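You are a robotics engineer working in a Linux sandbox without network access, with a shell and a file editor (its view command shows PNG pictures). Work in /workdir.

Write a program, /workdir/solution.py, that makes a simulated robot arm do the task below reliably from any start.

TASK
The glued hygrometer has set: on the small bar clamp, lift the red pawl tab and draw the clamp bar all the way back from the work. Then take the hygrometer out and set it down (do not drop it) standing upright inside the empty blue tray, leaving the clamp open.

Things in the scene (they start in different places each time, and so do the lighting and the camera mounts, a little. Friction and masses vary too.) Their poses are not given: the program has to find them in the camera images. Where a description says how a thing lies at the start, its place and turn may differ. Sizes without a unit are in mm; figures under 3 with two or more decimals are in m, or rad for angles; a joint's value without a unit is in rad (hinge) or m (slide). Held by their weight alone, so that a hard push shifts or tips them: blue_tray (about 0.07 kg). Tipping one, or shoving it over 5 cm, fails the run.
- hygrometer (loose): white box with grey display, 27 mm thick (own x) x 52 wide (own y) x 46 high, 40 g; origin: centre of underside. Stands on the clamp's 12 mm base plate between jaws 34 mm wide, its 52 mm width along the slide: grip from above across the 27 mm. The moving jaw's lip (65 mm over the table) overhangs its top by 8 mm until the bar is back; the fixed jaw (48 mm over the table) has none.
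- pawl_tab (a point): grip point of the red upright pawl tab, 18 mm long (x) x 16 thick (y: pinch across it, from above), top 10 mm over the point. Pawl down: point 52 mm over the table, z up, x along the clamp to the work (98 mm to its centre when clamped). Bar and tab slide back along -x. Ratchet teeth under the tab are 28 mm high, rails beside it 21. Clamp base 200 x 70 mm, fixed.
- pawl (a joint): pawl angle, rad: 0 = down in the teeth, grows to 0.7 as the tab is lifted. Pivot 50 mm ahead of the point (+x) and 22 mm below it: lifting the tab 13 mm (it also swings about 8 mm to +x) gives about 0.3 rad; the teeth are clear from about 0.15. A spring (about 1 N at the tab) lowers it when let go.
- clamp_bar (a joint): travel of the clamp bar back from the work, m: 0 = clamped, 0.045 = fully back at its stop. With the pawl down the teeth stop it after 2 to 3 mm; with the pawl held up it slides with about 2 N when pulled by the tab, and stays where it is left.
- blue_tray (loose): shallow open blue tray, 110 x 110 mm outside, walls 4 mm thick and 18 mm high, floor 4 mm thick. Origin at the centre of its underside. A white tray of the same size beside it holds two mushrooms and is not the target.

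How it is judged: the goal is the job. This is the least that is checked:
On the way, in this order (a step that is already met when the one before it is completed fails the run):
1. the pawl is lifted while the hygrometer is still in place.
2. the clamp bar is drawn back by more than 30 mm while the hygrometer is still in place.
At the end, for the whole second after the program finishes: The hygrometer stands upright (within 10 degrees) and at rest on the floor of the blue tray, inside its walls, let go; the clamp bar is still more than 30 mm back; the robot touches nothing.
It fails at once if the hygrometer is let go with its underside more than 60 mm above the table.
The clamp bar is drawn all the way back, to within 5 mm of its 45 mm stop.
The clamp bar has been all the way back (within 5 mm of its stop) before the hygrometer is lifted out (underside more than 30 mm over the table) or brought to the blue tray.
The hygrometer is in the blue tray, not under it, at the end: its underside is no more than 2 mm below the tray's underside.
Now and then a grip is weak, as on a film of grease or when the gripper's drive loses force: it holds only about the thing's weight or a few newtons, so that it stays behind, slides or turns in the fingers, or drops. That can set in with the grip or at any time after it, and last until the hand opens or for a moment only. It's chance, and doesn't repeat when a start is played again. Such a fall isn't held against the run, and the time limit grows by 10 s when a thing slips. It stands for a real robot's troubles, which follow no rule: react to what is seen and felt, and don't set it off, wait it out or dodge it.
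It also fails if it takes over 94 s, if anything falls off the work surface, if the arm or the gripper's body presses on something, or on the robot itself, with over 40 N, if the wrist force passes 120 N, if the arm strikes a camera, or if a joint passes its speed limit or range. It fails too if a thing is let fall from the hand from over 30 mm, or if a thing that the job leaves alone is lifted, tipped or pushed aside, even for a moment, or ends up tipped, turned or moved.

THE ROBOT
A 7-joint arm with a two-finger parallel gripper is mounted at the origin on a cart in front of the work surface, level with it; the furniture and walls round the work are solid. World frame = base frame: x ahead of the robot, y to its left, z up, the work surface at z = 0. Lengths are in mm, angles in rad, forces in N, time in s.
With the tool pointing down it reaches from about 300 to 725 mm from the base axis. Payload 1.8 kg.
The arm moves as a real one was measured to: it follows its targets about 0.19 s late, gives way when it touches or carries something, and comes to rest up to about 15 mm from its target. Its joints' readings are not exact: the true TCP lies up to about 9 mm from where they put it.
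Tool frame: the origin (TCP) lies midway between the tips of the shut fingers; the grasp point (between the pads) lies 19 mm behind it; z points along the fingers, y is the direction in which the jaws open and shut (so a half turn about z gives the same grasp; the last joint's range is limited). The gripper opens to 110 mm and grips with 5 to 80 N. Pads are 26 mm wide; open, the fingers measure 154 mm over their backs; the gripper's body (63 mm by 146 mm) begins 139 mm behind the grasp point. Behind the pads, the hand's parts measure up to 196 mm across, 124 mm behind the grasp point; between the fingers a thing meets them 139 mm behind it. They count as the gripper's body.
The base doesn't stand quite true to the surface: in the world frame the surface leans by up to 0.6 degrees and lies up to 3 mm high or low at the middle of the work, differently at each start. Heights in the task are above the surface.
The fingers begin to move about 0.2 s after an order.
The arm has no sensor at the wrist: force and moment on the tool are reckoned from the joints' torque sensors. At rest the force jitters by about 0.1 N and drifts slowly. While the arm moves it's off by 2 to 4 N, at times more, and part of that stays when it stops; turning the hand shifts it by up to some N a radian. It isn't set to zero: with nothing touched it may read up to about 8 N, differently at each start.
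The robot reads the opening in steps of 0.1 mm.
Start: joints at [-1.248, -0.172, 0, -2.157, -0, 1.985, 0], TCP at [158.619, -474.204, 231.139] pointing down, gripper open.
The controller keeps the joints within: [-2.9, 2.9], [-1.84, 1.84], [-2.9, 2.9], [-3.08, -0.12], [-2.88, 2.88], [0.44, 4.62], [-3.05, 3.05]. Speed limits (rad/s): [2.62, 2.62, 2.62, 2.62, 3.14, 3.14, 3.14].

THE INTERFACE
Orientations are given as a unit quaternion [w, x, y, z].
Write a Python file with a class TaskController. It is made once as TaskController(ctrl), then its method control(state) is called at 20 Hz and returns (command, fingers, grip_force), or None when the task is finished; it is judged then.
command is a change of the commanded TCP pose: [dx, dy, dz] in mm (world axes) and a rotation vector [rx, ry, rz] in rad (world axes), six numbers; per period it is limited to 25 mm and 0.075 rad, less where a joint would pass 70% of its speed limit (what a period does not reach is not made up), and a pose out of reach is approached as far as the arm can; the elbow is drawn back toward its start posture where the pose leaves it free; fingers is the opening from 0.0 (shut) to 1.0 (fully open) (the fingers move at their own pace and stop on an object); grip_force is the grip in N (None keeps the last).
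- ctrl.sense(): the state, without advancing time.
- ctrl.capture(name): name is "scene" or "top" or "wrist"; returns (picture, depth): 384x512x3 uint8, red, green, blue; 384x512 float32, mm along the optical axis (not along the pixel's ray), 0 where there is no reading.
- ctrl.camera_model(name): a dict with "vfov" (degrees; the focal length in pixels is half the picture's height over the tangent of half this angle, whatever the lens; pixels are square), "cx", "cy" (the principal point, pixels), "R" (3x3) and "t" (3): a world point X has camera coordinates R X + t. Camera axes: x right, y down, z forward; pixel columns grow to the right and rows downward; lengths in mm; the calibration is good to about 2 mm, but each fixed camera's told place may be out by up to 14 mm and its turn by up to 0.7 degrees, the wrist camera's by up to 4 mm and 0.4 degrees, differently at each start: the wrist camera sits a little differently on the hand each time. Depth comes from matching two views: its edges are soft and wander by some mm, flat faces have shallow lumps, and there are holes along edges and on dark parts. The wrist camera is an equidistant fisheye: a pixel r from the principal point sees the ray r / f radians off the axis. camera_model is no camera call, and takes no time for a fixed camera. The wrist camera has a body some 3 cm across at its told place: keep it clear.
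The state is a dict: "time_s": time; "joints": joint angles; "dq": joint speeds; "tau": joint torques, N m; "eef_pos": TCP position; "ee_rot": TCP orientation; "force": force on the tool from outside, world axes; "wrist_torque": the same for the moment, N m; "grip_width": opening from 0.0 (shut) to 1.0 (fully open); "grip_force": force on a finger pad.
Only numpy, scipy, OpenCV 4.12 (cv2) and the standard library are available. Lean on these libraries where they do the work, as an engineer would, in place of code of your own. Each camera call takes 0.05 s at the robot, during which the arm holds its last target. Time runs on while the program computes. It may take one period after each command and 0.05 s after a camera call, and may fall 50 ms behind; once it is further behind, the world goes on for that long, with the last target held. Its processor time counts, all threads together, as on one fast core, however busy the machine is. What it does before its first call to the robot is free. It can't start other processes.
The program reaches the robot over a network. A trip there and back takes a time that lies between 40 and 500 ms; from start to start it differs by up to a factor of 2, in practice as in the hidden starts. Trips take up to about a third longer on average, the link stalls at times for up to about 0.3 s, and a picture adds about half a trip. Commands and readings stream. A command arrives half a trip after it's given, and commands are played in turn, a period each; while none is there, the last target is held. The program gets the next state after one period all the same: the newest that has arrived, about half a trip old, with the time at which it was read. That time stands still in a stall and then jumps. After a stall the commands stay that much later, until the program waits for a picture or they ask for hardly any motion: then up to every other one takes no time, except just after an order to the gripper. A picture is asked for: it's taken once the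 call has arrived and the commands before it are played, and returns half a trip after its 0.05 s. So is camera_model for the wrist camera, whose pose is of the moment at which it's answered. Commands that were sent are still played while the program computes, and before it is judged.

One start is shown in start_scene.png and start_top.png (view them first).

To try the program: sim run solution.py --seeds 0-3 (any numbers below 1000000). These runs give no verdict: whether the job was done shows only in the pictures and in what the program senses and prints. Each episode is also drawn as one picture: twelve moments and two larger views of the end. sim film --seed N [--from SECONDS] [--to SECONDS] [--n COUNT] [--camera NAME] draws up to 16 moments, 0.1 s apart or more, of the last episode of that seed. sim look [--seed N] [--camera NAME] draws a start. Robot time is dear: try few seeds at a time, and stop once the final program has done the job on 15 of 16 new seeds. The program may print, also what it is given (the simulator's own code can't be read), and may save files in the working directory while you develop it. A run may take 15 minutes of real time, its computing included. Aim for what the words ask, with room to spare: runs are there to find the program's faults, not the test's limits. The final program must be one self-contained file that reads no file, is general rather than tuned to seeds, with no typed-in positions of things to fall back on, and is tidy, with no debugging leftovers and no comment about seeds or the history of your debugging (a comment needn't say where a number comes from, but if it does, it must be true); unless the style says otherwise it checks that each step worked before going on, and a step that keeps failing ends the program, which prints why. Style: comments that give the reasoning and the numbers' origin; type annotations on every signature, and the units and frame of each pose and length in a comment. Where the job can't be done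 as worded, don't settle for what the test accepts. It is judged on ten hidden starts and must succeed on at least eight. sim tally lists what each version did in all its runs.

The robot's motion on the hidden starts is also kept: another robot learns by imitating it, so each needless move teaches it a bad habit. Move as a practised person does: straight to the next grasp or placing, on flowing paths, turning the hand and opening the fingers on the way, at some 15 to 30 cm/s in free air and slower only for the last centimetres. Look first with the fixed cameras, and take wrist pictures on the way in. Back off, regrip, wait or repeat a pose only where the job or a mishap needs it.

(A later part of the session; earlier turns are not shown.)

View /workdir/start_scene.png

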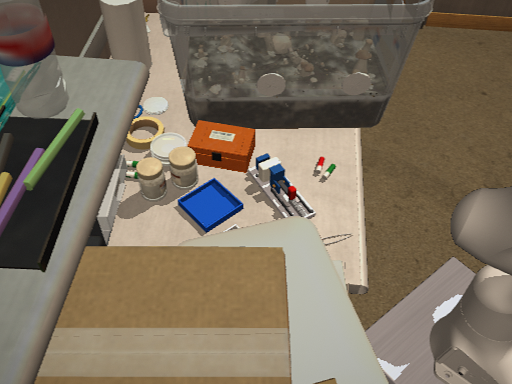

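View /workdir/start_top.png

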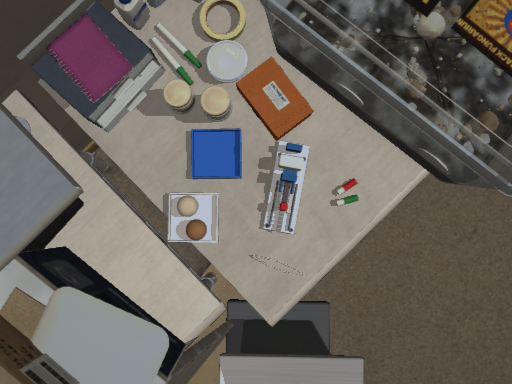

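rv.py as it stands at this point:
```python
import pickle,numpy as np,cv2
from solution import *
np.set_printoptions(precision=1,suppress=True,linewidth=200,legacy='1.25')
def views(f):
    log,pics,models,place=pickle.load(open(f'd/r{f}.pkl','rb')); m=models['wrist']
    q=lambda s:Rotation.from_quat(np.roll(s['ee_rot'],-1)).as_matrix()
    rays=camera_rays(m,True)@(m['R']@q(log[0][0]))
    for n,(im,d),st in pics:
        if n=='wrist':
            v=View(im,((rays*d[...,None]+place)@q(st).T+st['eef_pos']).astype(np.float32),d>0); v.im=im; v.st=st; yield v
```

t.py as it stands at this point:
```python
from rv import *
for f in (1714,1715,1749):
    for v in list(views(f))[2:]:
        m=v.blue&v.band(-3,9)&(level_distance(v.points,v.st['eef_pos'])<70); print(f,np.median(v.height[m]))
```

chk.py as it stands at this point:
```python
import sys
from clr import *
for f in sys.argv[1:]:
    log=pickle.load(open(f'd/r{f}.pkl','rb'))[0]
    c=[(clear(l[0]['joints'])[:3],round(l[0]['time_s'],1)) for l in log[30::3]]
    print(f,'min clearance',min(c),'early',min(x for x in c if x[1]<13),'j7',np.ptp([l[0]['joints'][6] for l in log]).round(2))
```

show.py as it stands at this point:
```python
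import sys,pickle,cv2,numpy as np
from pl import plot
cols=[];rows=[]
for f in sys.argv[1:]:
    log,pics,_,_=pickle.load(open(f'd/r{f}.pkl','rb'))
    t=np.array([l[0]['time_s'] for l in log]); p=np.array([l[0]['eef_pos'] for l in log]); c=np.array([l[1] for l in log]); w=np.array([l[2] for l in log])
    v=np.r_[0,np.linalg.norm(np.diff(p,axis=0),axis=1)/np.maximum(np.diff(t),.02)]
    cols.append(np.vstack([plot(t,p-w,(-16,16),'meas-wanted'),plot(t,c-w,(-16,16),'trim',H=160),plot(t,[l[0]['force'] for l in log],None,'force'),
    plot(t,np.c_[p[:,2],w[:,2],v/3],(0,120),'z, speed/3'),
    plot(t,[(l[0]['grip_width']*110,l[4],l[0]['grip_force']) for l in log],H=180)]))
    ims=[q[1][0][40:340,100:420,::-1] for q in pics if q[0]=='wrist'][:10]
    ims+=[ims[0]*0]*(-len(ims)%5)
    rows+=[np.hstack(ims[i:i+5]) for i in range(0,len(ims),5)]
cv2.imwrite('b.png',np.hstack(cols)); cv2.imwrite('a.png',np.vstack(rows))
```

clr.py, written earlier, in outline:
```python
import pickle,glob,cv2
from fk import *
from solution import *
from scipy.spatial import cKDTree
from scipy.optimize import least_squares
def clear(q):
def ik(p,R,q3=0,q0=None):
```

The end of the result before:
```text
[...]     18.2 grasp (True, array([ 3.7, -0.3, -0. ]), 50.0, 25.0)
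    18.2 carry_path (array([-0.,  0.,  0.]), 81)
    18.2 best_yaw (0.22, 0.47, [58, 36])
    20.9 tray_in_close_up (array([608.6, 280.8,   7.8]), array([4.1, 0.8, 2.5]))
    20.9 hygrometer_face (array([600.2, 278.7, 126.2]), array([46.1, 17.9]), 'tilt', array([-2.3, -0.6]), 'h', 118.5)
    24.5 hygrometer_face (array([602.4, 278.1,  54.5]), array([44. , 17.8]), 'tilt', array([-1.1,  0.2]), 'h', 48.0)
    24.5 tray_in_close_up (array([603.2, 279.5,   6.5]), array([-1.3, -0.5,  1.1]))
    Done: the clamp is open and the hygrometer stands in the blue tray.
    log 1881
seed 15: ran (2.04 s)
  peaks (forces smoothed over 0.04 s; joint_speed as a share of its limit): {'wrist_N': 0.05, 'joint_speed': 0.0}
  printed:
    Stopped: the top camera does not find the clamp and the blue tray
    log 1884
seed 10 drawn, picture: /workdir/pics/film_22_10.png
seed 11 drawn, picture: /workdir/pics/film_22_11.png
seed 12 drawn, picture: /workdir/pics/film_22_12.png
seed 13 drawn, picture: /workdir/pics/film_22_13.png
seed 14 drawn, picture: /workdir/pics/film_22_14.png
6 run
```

```bash
cd /workdir; cat >> rv.py <<'E'
def topview(f):
    log,pics,models,place=pickle.load(open(f'd/r{f}.pkl','rb')); m=models['top']; im,d=pics[0][1]
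    v=View(im,(camera_rays(m,False)*d[...,None]-m['t'])@m['R'],d>0); v.im=im; return v
E
cat > t.py <<'E'
from rv import *
log=pickle.load(open('d/r1848.pkl','rb'))[0]
for l in log:
    s=l[0]
    if 6.05<s['time_s']<6.5: print(s['time_s'],s['force'],s['grip_width']*110,s['grip_force'])
v=topview(1884); print(tray_in_overview(v),clamp_in_overview(v))
for m in (v.blue&v.band(25,85),v.red&v.band(25,85),v.blue&v.band(-10,30)): print([(p.centre,p.size) for p in v.patches(m,10)])
def ov(v,m): o=v.im[...,::-1].copy(); o[m]=(0,255,255); return o
a=[v.im[...,::-1],ov(v,v.blue|v.red)]
hs=cv2.cvtColor(v.im,cv2.COLOR_RGB2HSV); print(hs[165:200:2,298,:].tolist())
w=list(views(1881))
for v in w[1:4]:
    print([(p.centre,p.size) for p in v.patches(v.blue&v.band(44,52),60)],[(p.centre,p.size) for p in v.patches(v.blue&v.band(61,71),60)])
v=w[1]; b=[v.im[...,::-1],ov(v,v.blue&(v.band(44,52)|v.band(61,71)))]
cv2.imwrite('a.png',cv2.resize(np.vstack([np.hstack([x[80:280,130:400] for x in a]),np.hstack([x[100:300,130:400] for x in b])]),None,fx=2.6,fy=2.6,interpolation=0))
E
python3 t.py; python3 chk.py 1851 1850 1852 1881; python3 show.py 1848 1881;python3 t.py >/dev/null
```

View /workdir/a.png

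View /workdir/b.png

```text
6.0667 [1.7 4.2 1.8] 42.03294117647059 0.0
6.1333 [1.8 3.9 1.8] 41.411764705882355 0.0
6.175 [1.8 4.  2.1] 32.92235294117647 0.0
6.2333 [ 1.2 28.8  6.1] 14.183529411764704 31.67450736495084
6.2583 [-11.7 -11.8  10.7] 14.183529411764704 29.973112426055195
6.325 [-1.9 10.6  8.1] 13.872941176470588 29.997858085380358
6.375 [-1.5  3.4  6.8] 13.872941176470588 30.01532799931738
6.425 [-2.4  6.7  7.3] 13.872941176470588 30.007761125943944
6.475 [-2.7  6.3  7.8] 13.872941176470588 30.008770598979027
[600.2 257.8  -5.9] None
[(array([621.7,  12.4,  23.6]), array([26.4, 17.6])), (array([560.4,  33.2,  38.5]), array([34.2, 30.1]))]
[(array([493.9,  50.9,  40.8]), array([9.7, 7.9]))]
[(array([600.2, 257.8,  -2.4]), array([110.9, 110.9])), (array([629. ,  17.9,  12.5]), array([18.7, 12.6])), (array([619.7,   0.4,  15.2]), array([12.6, 11.2]))]
[[105, 124, 140], [108, 123, 137], [109, 119, 142], [109, 105, 114], [110, 86, 130], [108, 40, 152], [108, 23, 189], [24, 13, 101], [90, 2, 109], [110, 11, 134], [108, 20, 164], [106, 23, 191], [108, 23, 191], [106, 23, 191], [107, 21, 191], [107, 21, 190], [106, 23, 191], [108, 14, 183]]
[] [(array([523.1, -23.8,  69.4]), array([29., 20.]))]
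[] [(array([519.4, -22.7,  72.4]), array([28.4, 19.4]))]
[(array([625.9,   8. ,  55.7]), array([19.5, 10.2]))] [(array([519.9, -23.6,  71.6]), array([29.7, 20.2]))]
1851 min clearance ((34, 5, 4), 5.0) early ((34, 5, 4), 5.0) j7 1.21
1850 min clearance ((49, 5, 3), 16.2) early ((92, 5, 4), 5.3) j7 1.16
1852 min clearance ((48, 5, 3), 16.6) early ((54, 5, 4), 4.8) j7 0.56
1881 min clearance ((47, 5, 3), 22.5) early ((77, 7, 1), 7.8) j7 0.7
```

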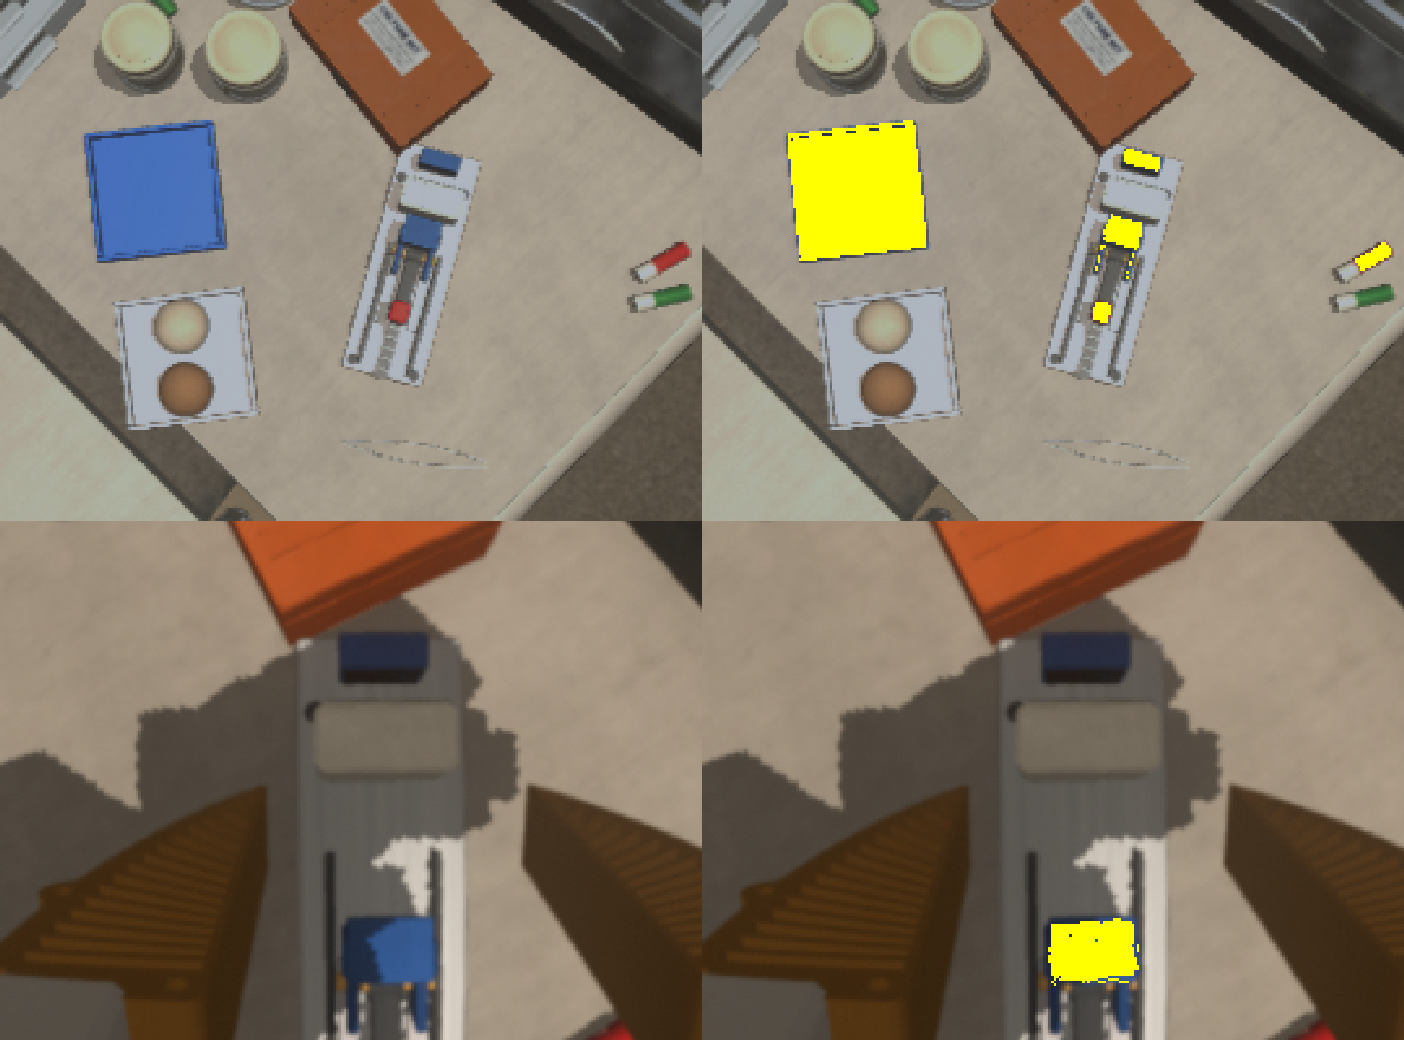

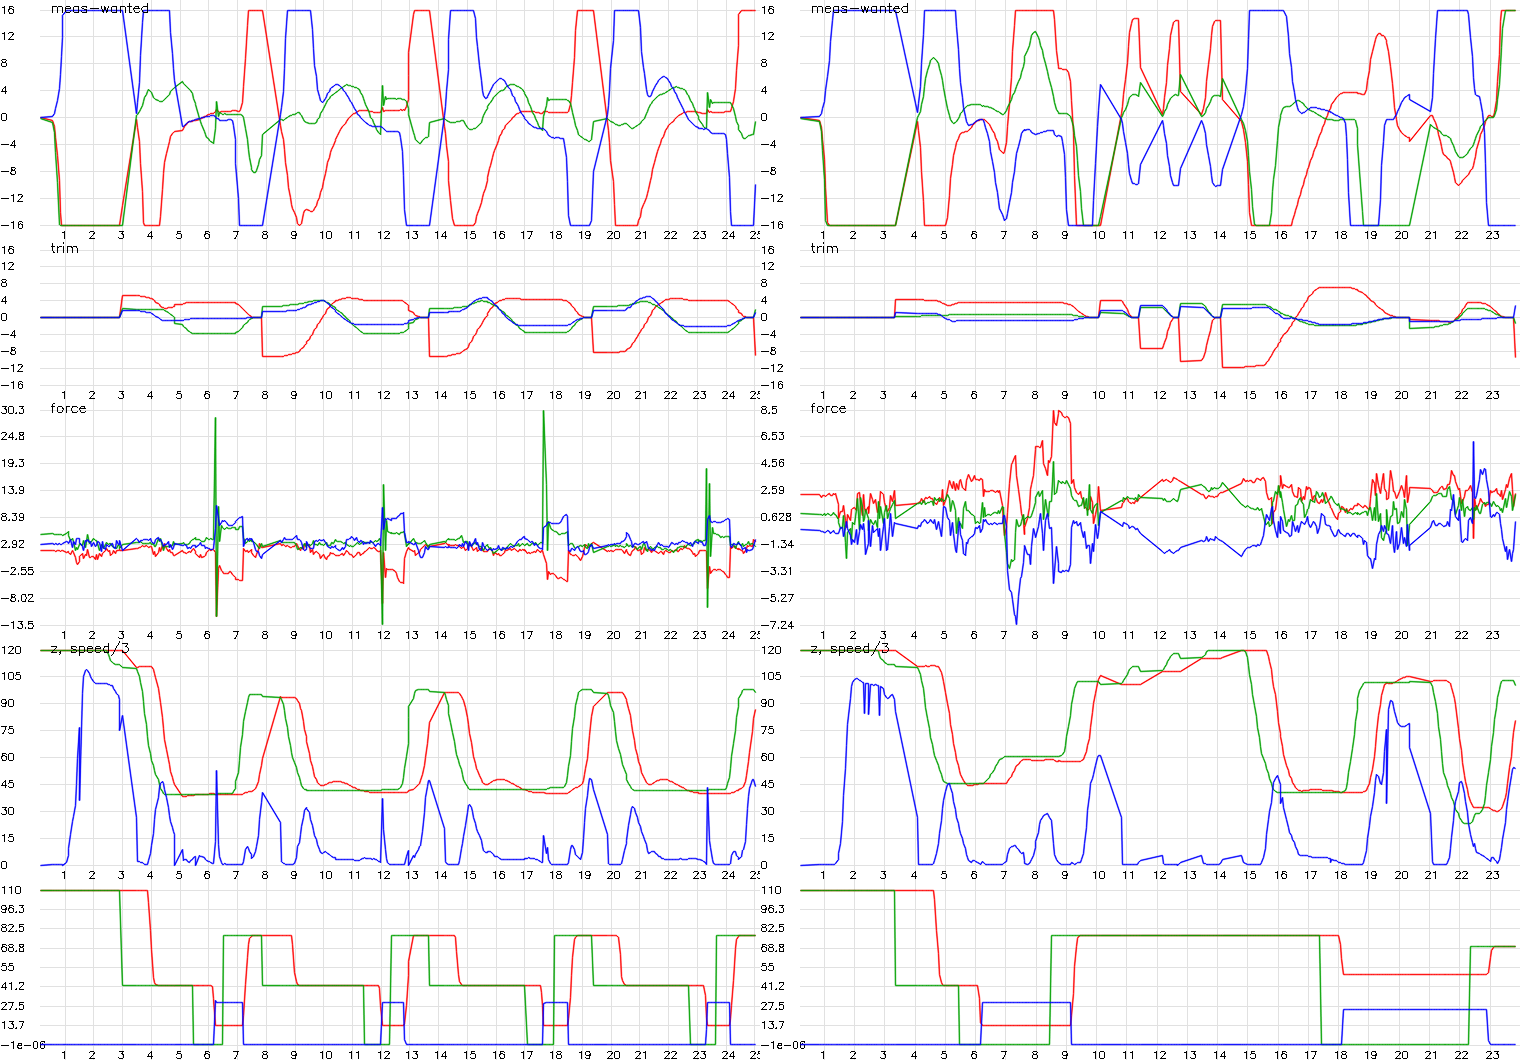

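```bash
cd /workdir; cat > t.py <<'E'
from rv import *
import glob
for f in sorted(glob.glob('d/r*.pkl')):
    f=f[3:-4]; c=None
    for i,v in enumerate(list(views(f))[:3]):
        if c is None:
            r=clamp_in_overview(topview(f)); c=clamp_in_close_up(v,r)
        hs=cv2.cvtColor(v.im,cv2.COLOR_RGB2HSV); o=[]
        def st(m): 
            if m.sum()<20: return None
            x=hs[m].astype(int); x[:,0]=np.where(x[:,0]>160,x[:,0]-180,x[:,0]); return np.percentile(x,[5,95],axis=0).T.astype(int).tolist()
        if i<2: print(f,i,'jaw',st((level_distance(v.points,c.fixed_jaw)<12)&v.band(45,51)),'tab',st((level_distance(v.points,c.tab)<6)&v.band(58,66)),'hyg',st((level_distance(v.points,c.work)<10)&v.band(55,60)),'plate',st((level_distance(v.points,c.work)<60)&v.band(10,14)))
        else: print(f,i,'hyg',st((level_distance(v.points,v.st['eef_pos'])<15)&v.band(80,160)),'tray',st((level_distance(v.points,v.st['eef_pos'])<40)&v.band(0,8)))
E
python3 t.py
```

```text
1156 0 jaw [[108, 109], [184, 190], [73, 122]] tab [[0, 1], [213, 222], [169, 192]] hyg [[20, 22], [36, 38], [199, 210]] plate [[16, 18], [27, 31], [131, 210]]
1156 1 jaw [[108, 109], [185, 190], [94, 133]] tab None hyg [[20, 22], [35, 37], [204, 215]] plate [[15, 19], [25, 31], [89, 216]]
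1157 0 jaw [[109, 111], [83, 130], [74, 116]] tab [[1, 2], [201, 205], [186, 207]] hyg [[21, 23], [48, 53], [210, 212]] plate [[19, 22], [46, 55], [94, 184]]
1157 1 jaw [[108, 109], [123, 135], [115, 131]] tab None hyg [[21, 27], [40, 52], [222, 224]] plate [[20, 23], [44, 51], [99, 199]]
1262 0 jaw [[107, 109], [132, 172], [59, 137]] tab [[1, 1], [200, 205], [166, 176]] hyg [[105, 109], [21, 28], [193, 200]] plate [[79, 111], [10, 28], [161, 201]]
1262 1 jaw [[107, 108], [143, 160], [107, 149]] tab None hyg [[47, 86], [10, 17], [208, 209]] plate [[11, 105], [9, 35], [134, 216]]
1262 2 hyg [[23, 90], [10, 33], [97, 198]] tray [[108, 109], [182, 188], [162, 172]]
1264 0 jaw [[108, 108], [182, 186], [76, 150]] tab [[1, 1], [207, 219], [195, 229]] hyg [[22, 23], [24, 30], [237, 242]] plate [[20, 24], [19, 29], [197, 233]]
1264 1 jaw [[107, 108], [181, 184], [151, 191]] tab None hyg [[22, 25], [12, 20], [246, 252]] plate [[18, 24], [12, 30], [93, 244]]
1264 2 hyg [[19, 23], [24, 48], [95, 240]] tray [[107, 109], [151, 193], [69, 213]]
1714 0 jaw [[108, 109], [180, 189], [57, 100]] tab [[1, 1], [209, 226], [151, 200]] hyg [[19, 38], [28, 45], [207, 222]] plate [[18, 21], [26, 32], [88, 197]]
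1714 1 jaw [[108, 109], [183, 189], [93, 107]] tab None hyg [[19, 35], [28, 44], [210, 221]] plate [[17, 21], [26, 31], [91, 198]]
1714 2 hyg [[19, 38], [25, 46], [200, 213]] tray [[110, 110], [185, 204], [69, 162]]
1715 0 jaw [[108, 108], [182, 187], [96, 142]] tab [[1, 1], [207, 220], [192, 227]] hyg [[22, 24], [26, 34], [232, 241]] plate [[20, 24], [21, 30], [194, 230]]
1715 1 jaw [[107, 108], [181, 184], [141, 184]] tab None hyg [[22, 24], [16, 22], [245, 250]] plate [[19, 24], [14, 30], [92, 240]]
1715 2 hyg [[21, 24], [20, 41], [211, 243]] tray [[108, 109], [159, 192], [63, 192]]
1749 0 jaw [[109, 111], [76, 163], [51, 137]] tab [[1, 2], [187, 192], [176, 181]] hyg [[90, 101], [9, 15], [189, 194]] plate [[17, 65], [9, 34], [124, 190]]
1749 1 jaw [[109, 111], [112, 154], [89, 148]] tab None hyg [[86, 107], [9, 21], [191, 201]] plate [[15, 90], [8, 35], [119, 191]]
1749 2 hyg [[46, 109], [11, 25], [176, 204]] tray [[110, 113], [133, 181], [70, 179]]
1848 0 jaw [[107, 107], [180, 187], [53, 110]] tab [[1, 1], [215, 225], [144, 188]] hyg [[20, 27], [43, 58], [204, 210]] plate [[18, 20], [37, 44], [104, 206]]
1848 1 jaw [[107, 107], [180, 187], [88, 108]] tab [[0, 1], [218, 226], [123, 178]] hyg [[20, 23], [50, 59], [198, 206]] plate [[18, 19], [37, 43], [101, 202]]
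1848 2 hyg None tray [[17, 19], [46, 66], [73, 129]]
1850 0 jaw [[107, 108], [186, 191], [69, 128]] tab [[1, 1], [205, 218], [174, 214]] hyg [[60, 90], [7, 8], [222, 223]] plate [[19, 109], [6, 18], [156, 231]]
1850 1 jaw [[107, 108], [185, 192], [92, 137]] tab None hyg [[41, 105], [7, 17], [214, 222]] plate [[17, 109], [8, 19], [144, 225]]
1850 2 hyg [[20, 105], [7, 36], [148, 233]] tray [[108, 110], [174, 199], [114, 223]]
1851 0 jaw [[108, 109], [181, 186], [77, 134]] tab [[1, 1], [217, 223], [161, 199]] hyg [[17, 20], [38, 42], [223, 230]] plate [[15, 18], [32, 38], [119, 209]]
1851 1 jaw [[108, 109], [181, 186], [58, 134]] tab None hyg [[17, 19], [40, 43], [220, 227]] plate [[16, 18], [32, 37], [117, 204]]
1851 2 hyg [[17, 23], [32, 43], [219, 232]] tray [[109, 110], [204, 209], [110, 188]]
1852 0 jaw [[109, 111], [136, 164], [83, 124]] tab [[1, 1], [195, 203], [198, 227]] hyg [[21, 24], [26, 34], [226, 231]] plate [[24, 30], [12, 21], [151, 231]]
1852 1 jaw [[110, 112], [133, 159], [100, 145]] tab None hyg [[22, 25], [18, 26], [234, 238]] plate [[24, 30], [9, 22], [104, 238]]
1852 2 hyg [[19, 37], [13, 39], [137, 238]] tray [[109, 111], [157, 180], [77, 195]]
1881 0 jaw [[110, 112], [103, 135], [81, 110]] tab [[1, 1], [185, 191], [90, 95]] hyg [[18, 26], [35, 50], [204, 212]] plate [[15, 19], [26, 38], [86, 180]]
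1881 1 jaw [[113, 120], [63, 97], [50, 63]] tab None hyg [[17, 19], [52, 56], [112, 118]] plate [[14, 20], [24, 37], [87, 202]]
1881 2 hyg None tray [[15, 18], [29, 55], [74, 179]]
```

```bash
cd /workdir; cat > t.py <<'E'
from clr import *
def c(p,yaw,lean):
    q=ik(p,hand_rotation(yaw,lean)); return clear(q)[:2] if q is not None else (-99,0)
for work,yaw in (((517,-80),-.7),((530,0),-.7),((540,60),-.7),((530,60),-.45),((570,70),-.3),((520,60),0),((600,-90),-.7),((610,-80),.3),((610,-90),-.2)):
    w=np.r_[work,0];a=heading(yaw);tab=w-98*a
    print(work,yaw)
    print('   tab ',[(l,min(c(tab-28*a+112*UP,yaw,l),c(tab+39*UP,yaw,l)),min(c(tab+55*UP+5*a,yaw,l-.34),c(tab+55*UP-55*a,yaw,l-.34))) for l in (.34,.24,.14,.04)])
    print('   work',[(l,min(c(w-28*a+95*UP,yaw,l),c(w+33*UP,yaw,l),c(w+90*UP,yaw,l))) for l in (.44,.34,.24)])
log=pickle.load(open('d/r1715.pkl','rb'))[0]
for l in log:
    if 12.4<l[0]['time_s']<14.4: print(l[0]['time_s'],l[0]['eef_pos'],clear(l[0]['joints']))
E
python3 t.py | awk 'NR<28||NR%3==0'
```

```text
(517, -80) -0.7
   tab  [(0.34, (90, 5), (105, 5)), (0.24, (97, 5), (116, 7)), (0.14, (111, 5), (95, 7)), (0.04, (134, 5), (69, 6))]
   work [(0.44, (133, 7)), (0.34, (110, 7)), (0.24, (87, 7))]
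(530, 0) -0.7
   tab  [(0.34, (45, 5), (56, 5)), (0.24, (50, 5), (88, 5)), (0.14, (59, 5), (121, 5)), (0.04, (85, 5), (107, 6))]
   work [(0.44, (82, 5)), (0.34, (87, 5)), (0.24, (104, 5))]
(540, 60) -0.7
   tab  [(0.34, (8, 5), (31, 5)), (0.24, (11, 5), (60, 5)), (0.14, (29, 5), (93, 5)), (0.04, (55, 5), (127, 5))]
   work [(0.44, (42, 5)), (0.34, (55, 5)), (0.24, (78, 5))]
(530, 60) -0.45
   tab  [(0.34, (42, 5), (31, 5)), (0.24, (31, 5), (59, 5)), (0.14, (30, 5), (89, 5)), (0.04, (52, 5), (120, 5))]
   work [(0.44, (63, 5)), (0.34, (58, 5)), (0.24, (73, 5))]
(570, 70) -0.3
   tab  [(0.34, (45, 5), (53, 5)), (0.24, (40, 5), (82, 5)), (0.14, (51, 5), (113, 5)), (0.04, (78, 5), (113, 7))]
   work [(0.44, (74, 5)), (0.34, (73, 5)), (0.24, (94, 5))]
(520, 60) 0
   tab  [(0.34, (88, 5), (68, 5)), (0.24, (64, 5), (79, 5)), (0.14, (61, 5), (98, 5)), (0.04, (72, 5), (121, 5))]
   work [(0.44, (80, 5)), (0.34, (73, 5)), (0.24, (85, 5))]
(600, -90) -0.7
   tab  [(0.34, (104, 5), (62, 7)), (0.24, (121, 7), (43, 7)), (0.14, (99, 7), (24, 7)), (0.04, (77, 7), (2, 6))]
   work [(0.44, (60, 7)), (0.34, (38, 7)), (0.24, (16, 7))]
(610, -80) 0.3
   tab  [(0.34, (66, 7), (19, 7)), (0.24, (56, 7), (6, 7)), (0.14, (45, 7), (-5, 7)), (0.04, (32, 7), (-16, 7))]
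   work [(0.44, (18, 7)), (0.34, (12, 7)), (0.24, (0, 7))]
(610, -90) -0.2
   tab  [(0.34, (131, 7), (45, 7)), (0.24, (106, 7), (24, 7)), (0.14, (84, 7), (2, 7)), (0.04, (62, 7), (-9, 7))]
   work [(0.44, (58, 7)), (0.34, (38, 7)), (0.24, (16, 7))]
12.575 [611.05 -69.69  38.73] (25, 7, 5, (624, -168, 180))
12.7083 [611.06 -69.67  38.74] (25, 7, 5, (624, -168, 180))
12.8833 [611.07 -69.58  38.75] (25, 7, 5, (624, -168, 180))
12.9917 [611.1  -69.49  38.76] (25, 7, 5, (624, -168, 180))
13.1833 [611.24 -69.43  38.89] (25, 7, 5, (624, -168, 180))
13.325 [614.01 -69.81  41.34] (22, 7, 5, (624, -168, 180))
13.475 [620.61 -69.97  53.11] (18, 7, 5, (624, -168, 192))
13.625 [622.93 -68.2   71.38] (16, 7, 5, (624, -168, 204))
13.775 [622.99 -65.21  85.47] (17, 7, 5, (624, -168, 216))
13.9167 [617.09 -53.76  88.14] (25, 7, 5, (624, -168, 228))
14.075 [601.34 -24.51  83.91] (48, 7, 5, (648, -132, 216))
14.1917 [587.07   2.23  81.65] (64, 7, 5, (648, -132, 216))
14.3583 [565.92  39.53  81.31] (94, 7, 5, (648, -132, 216))
```

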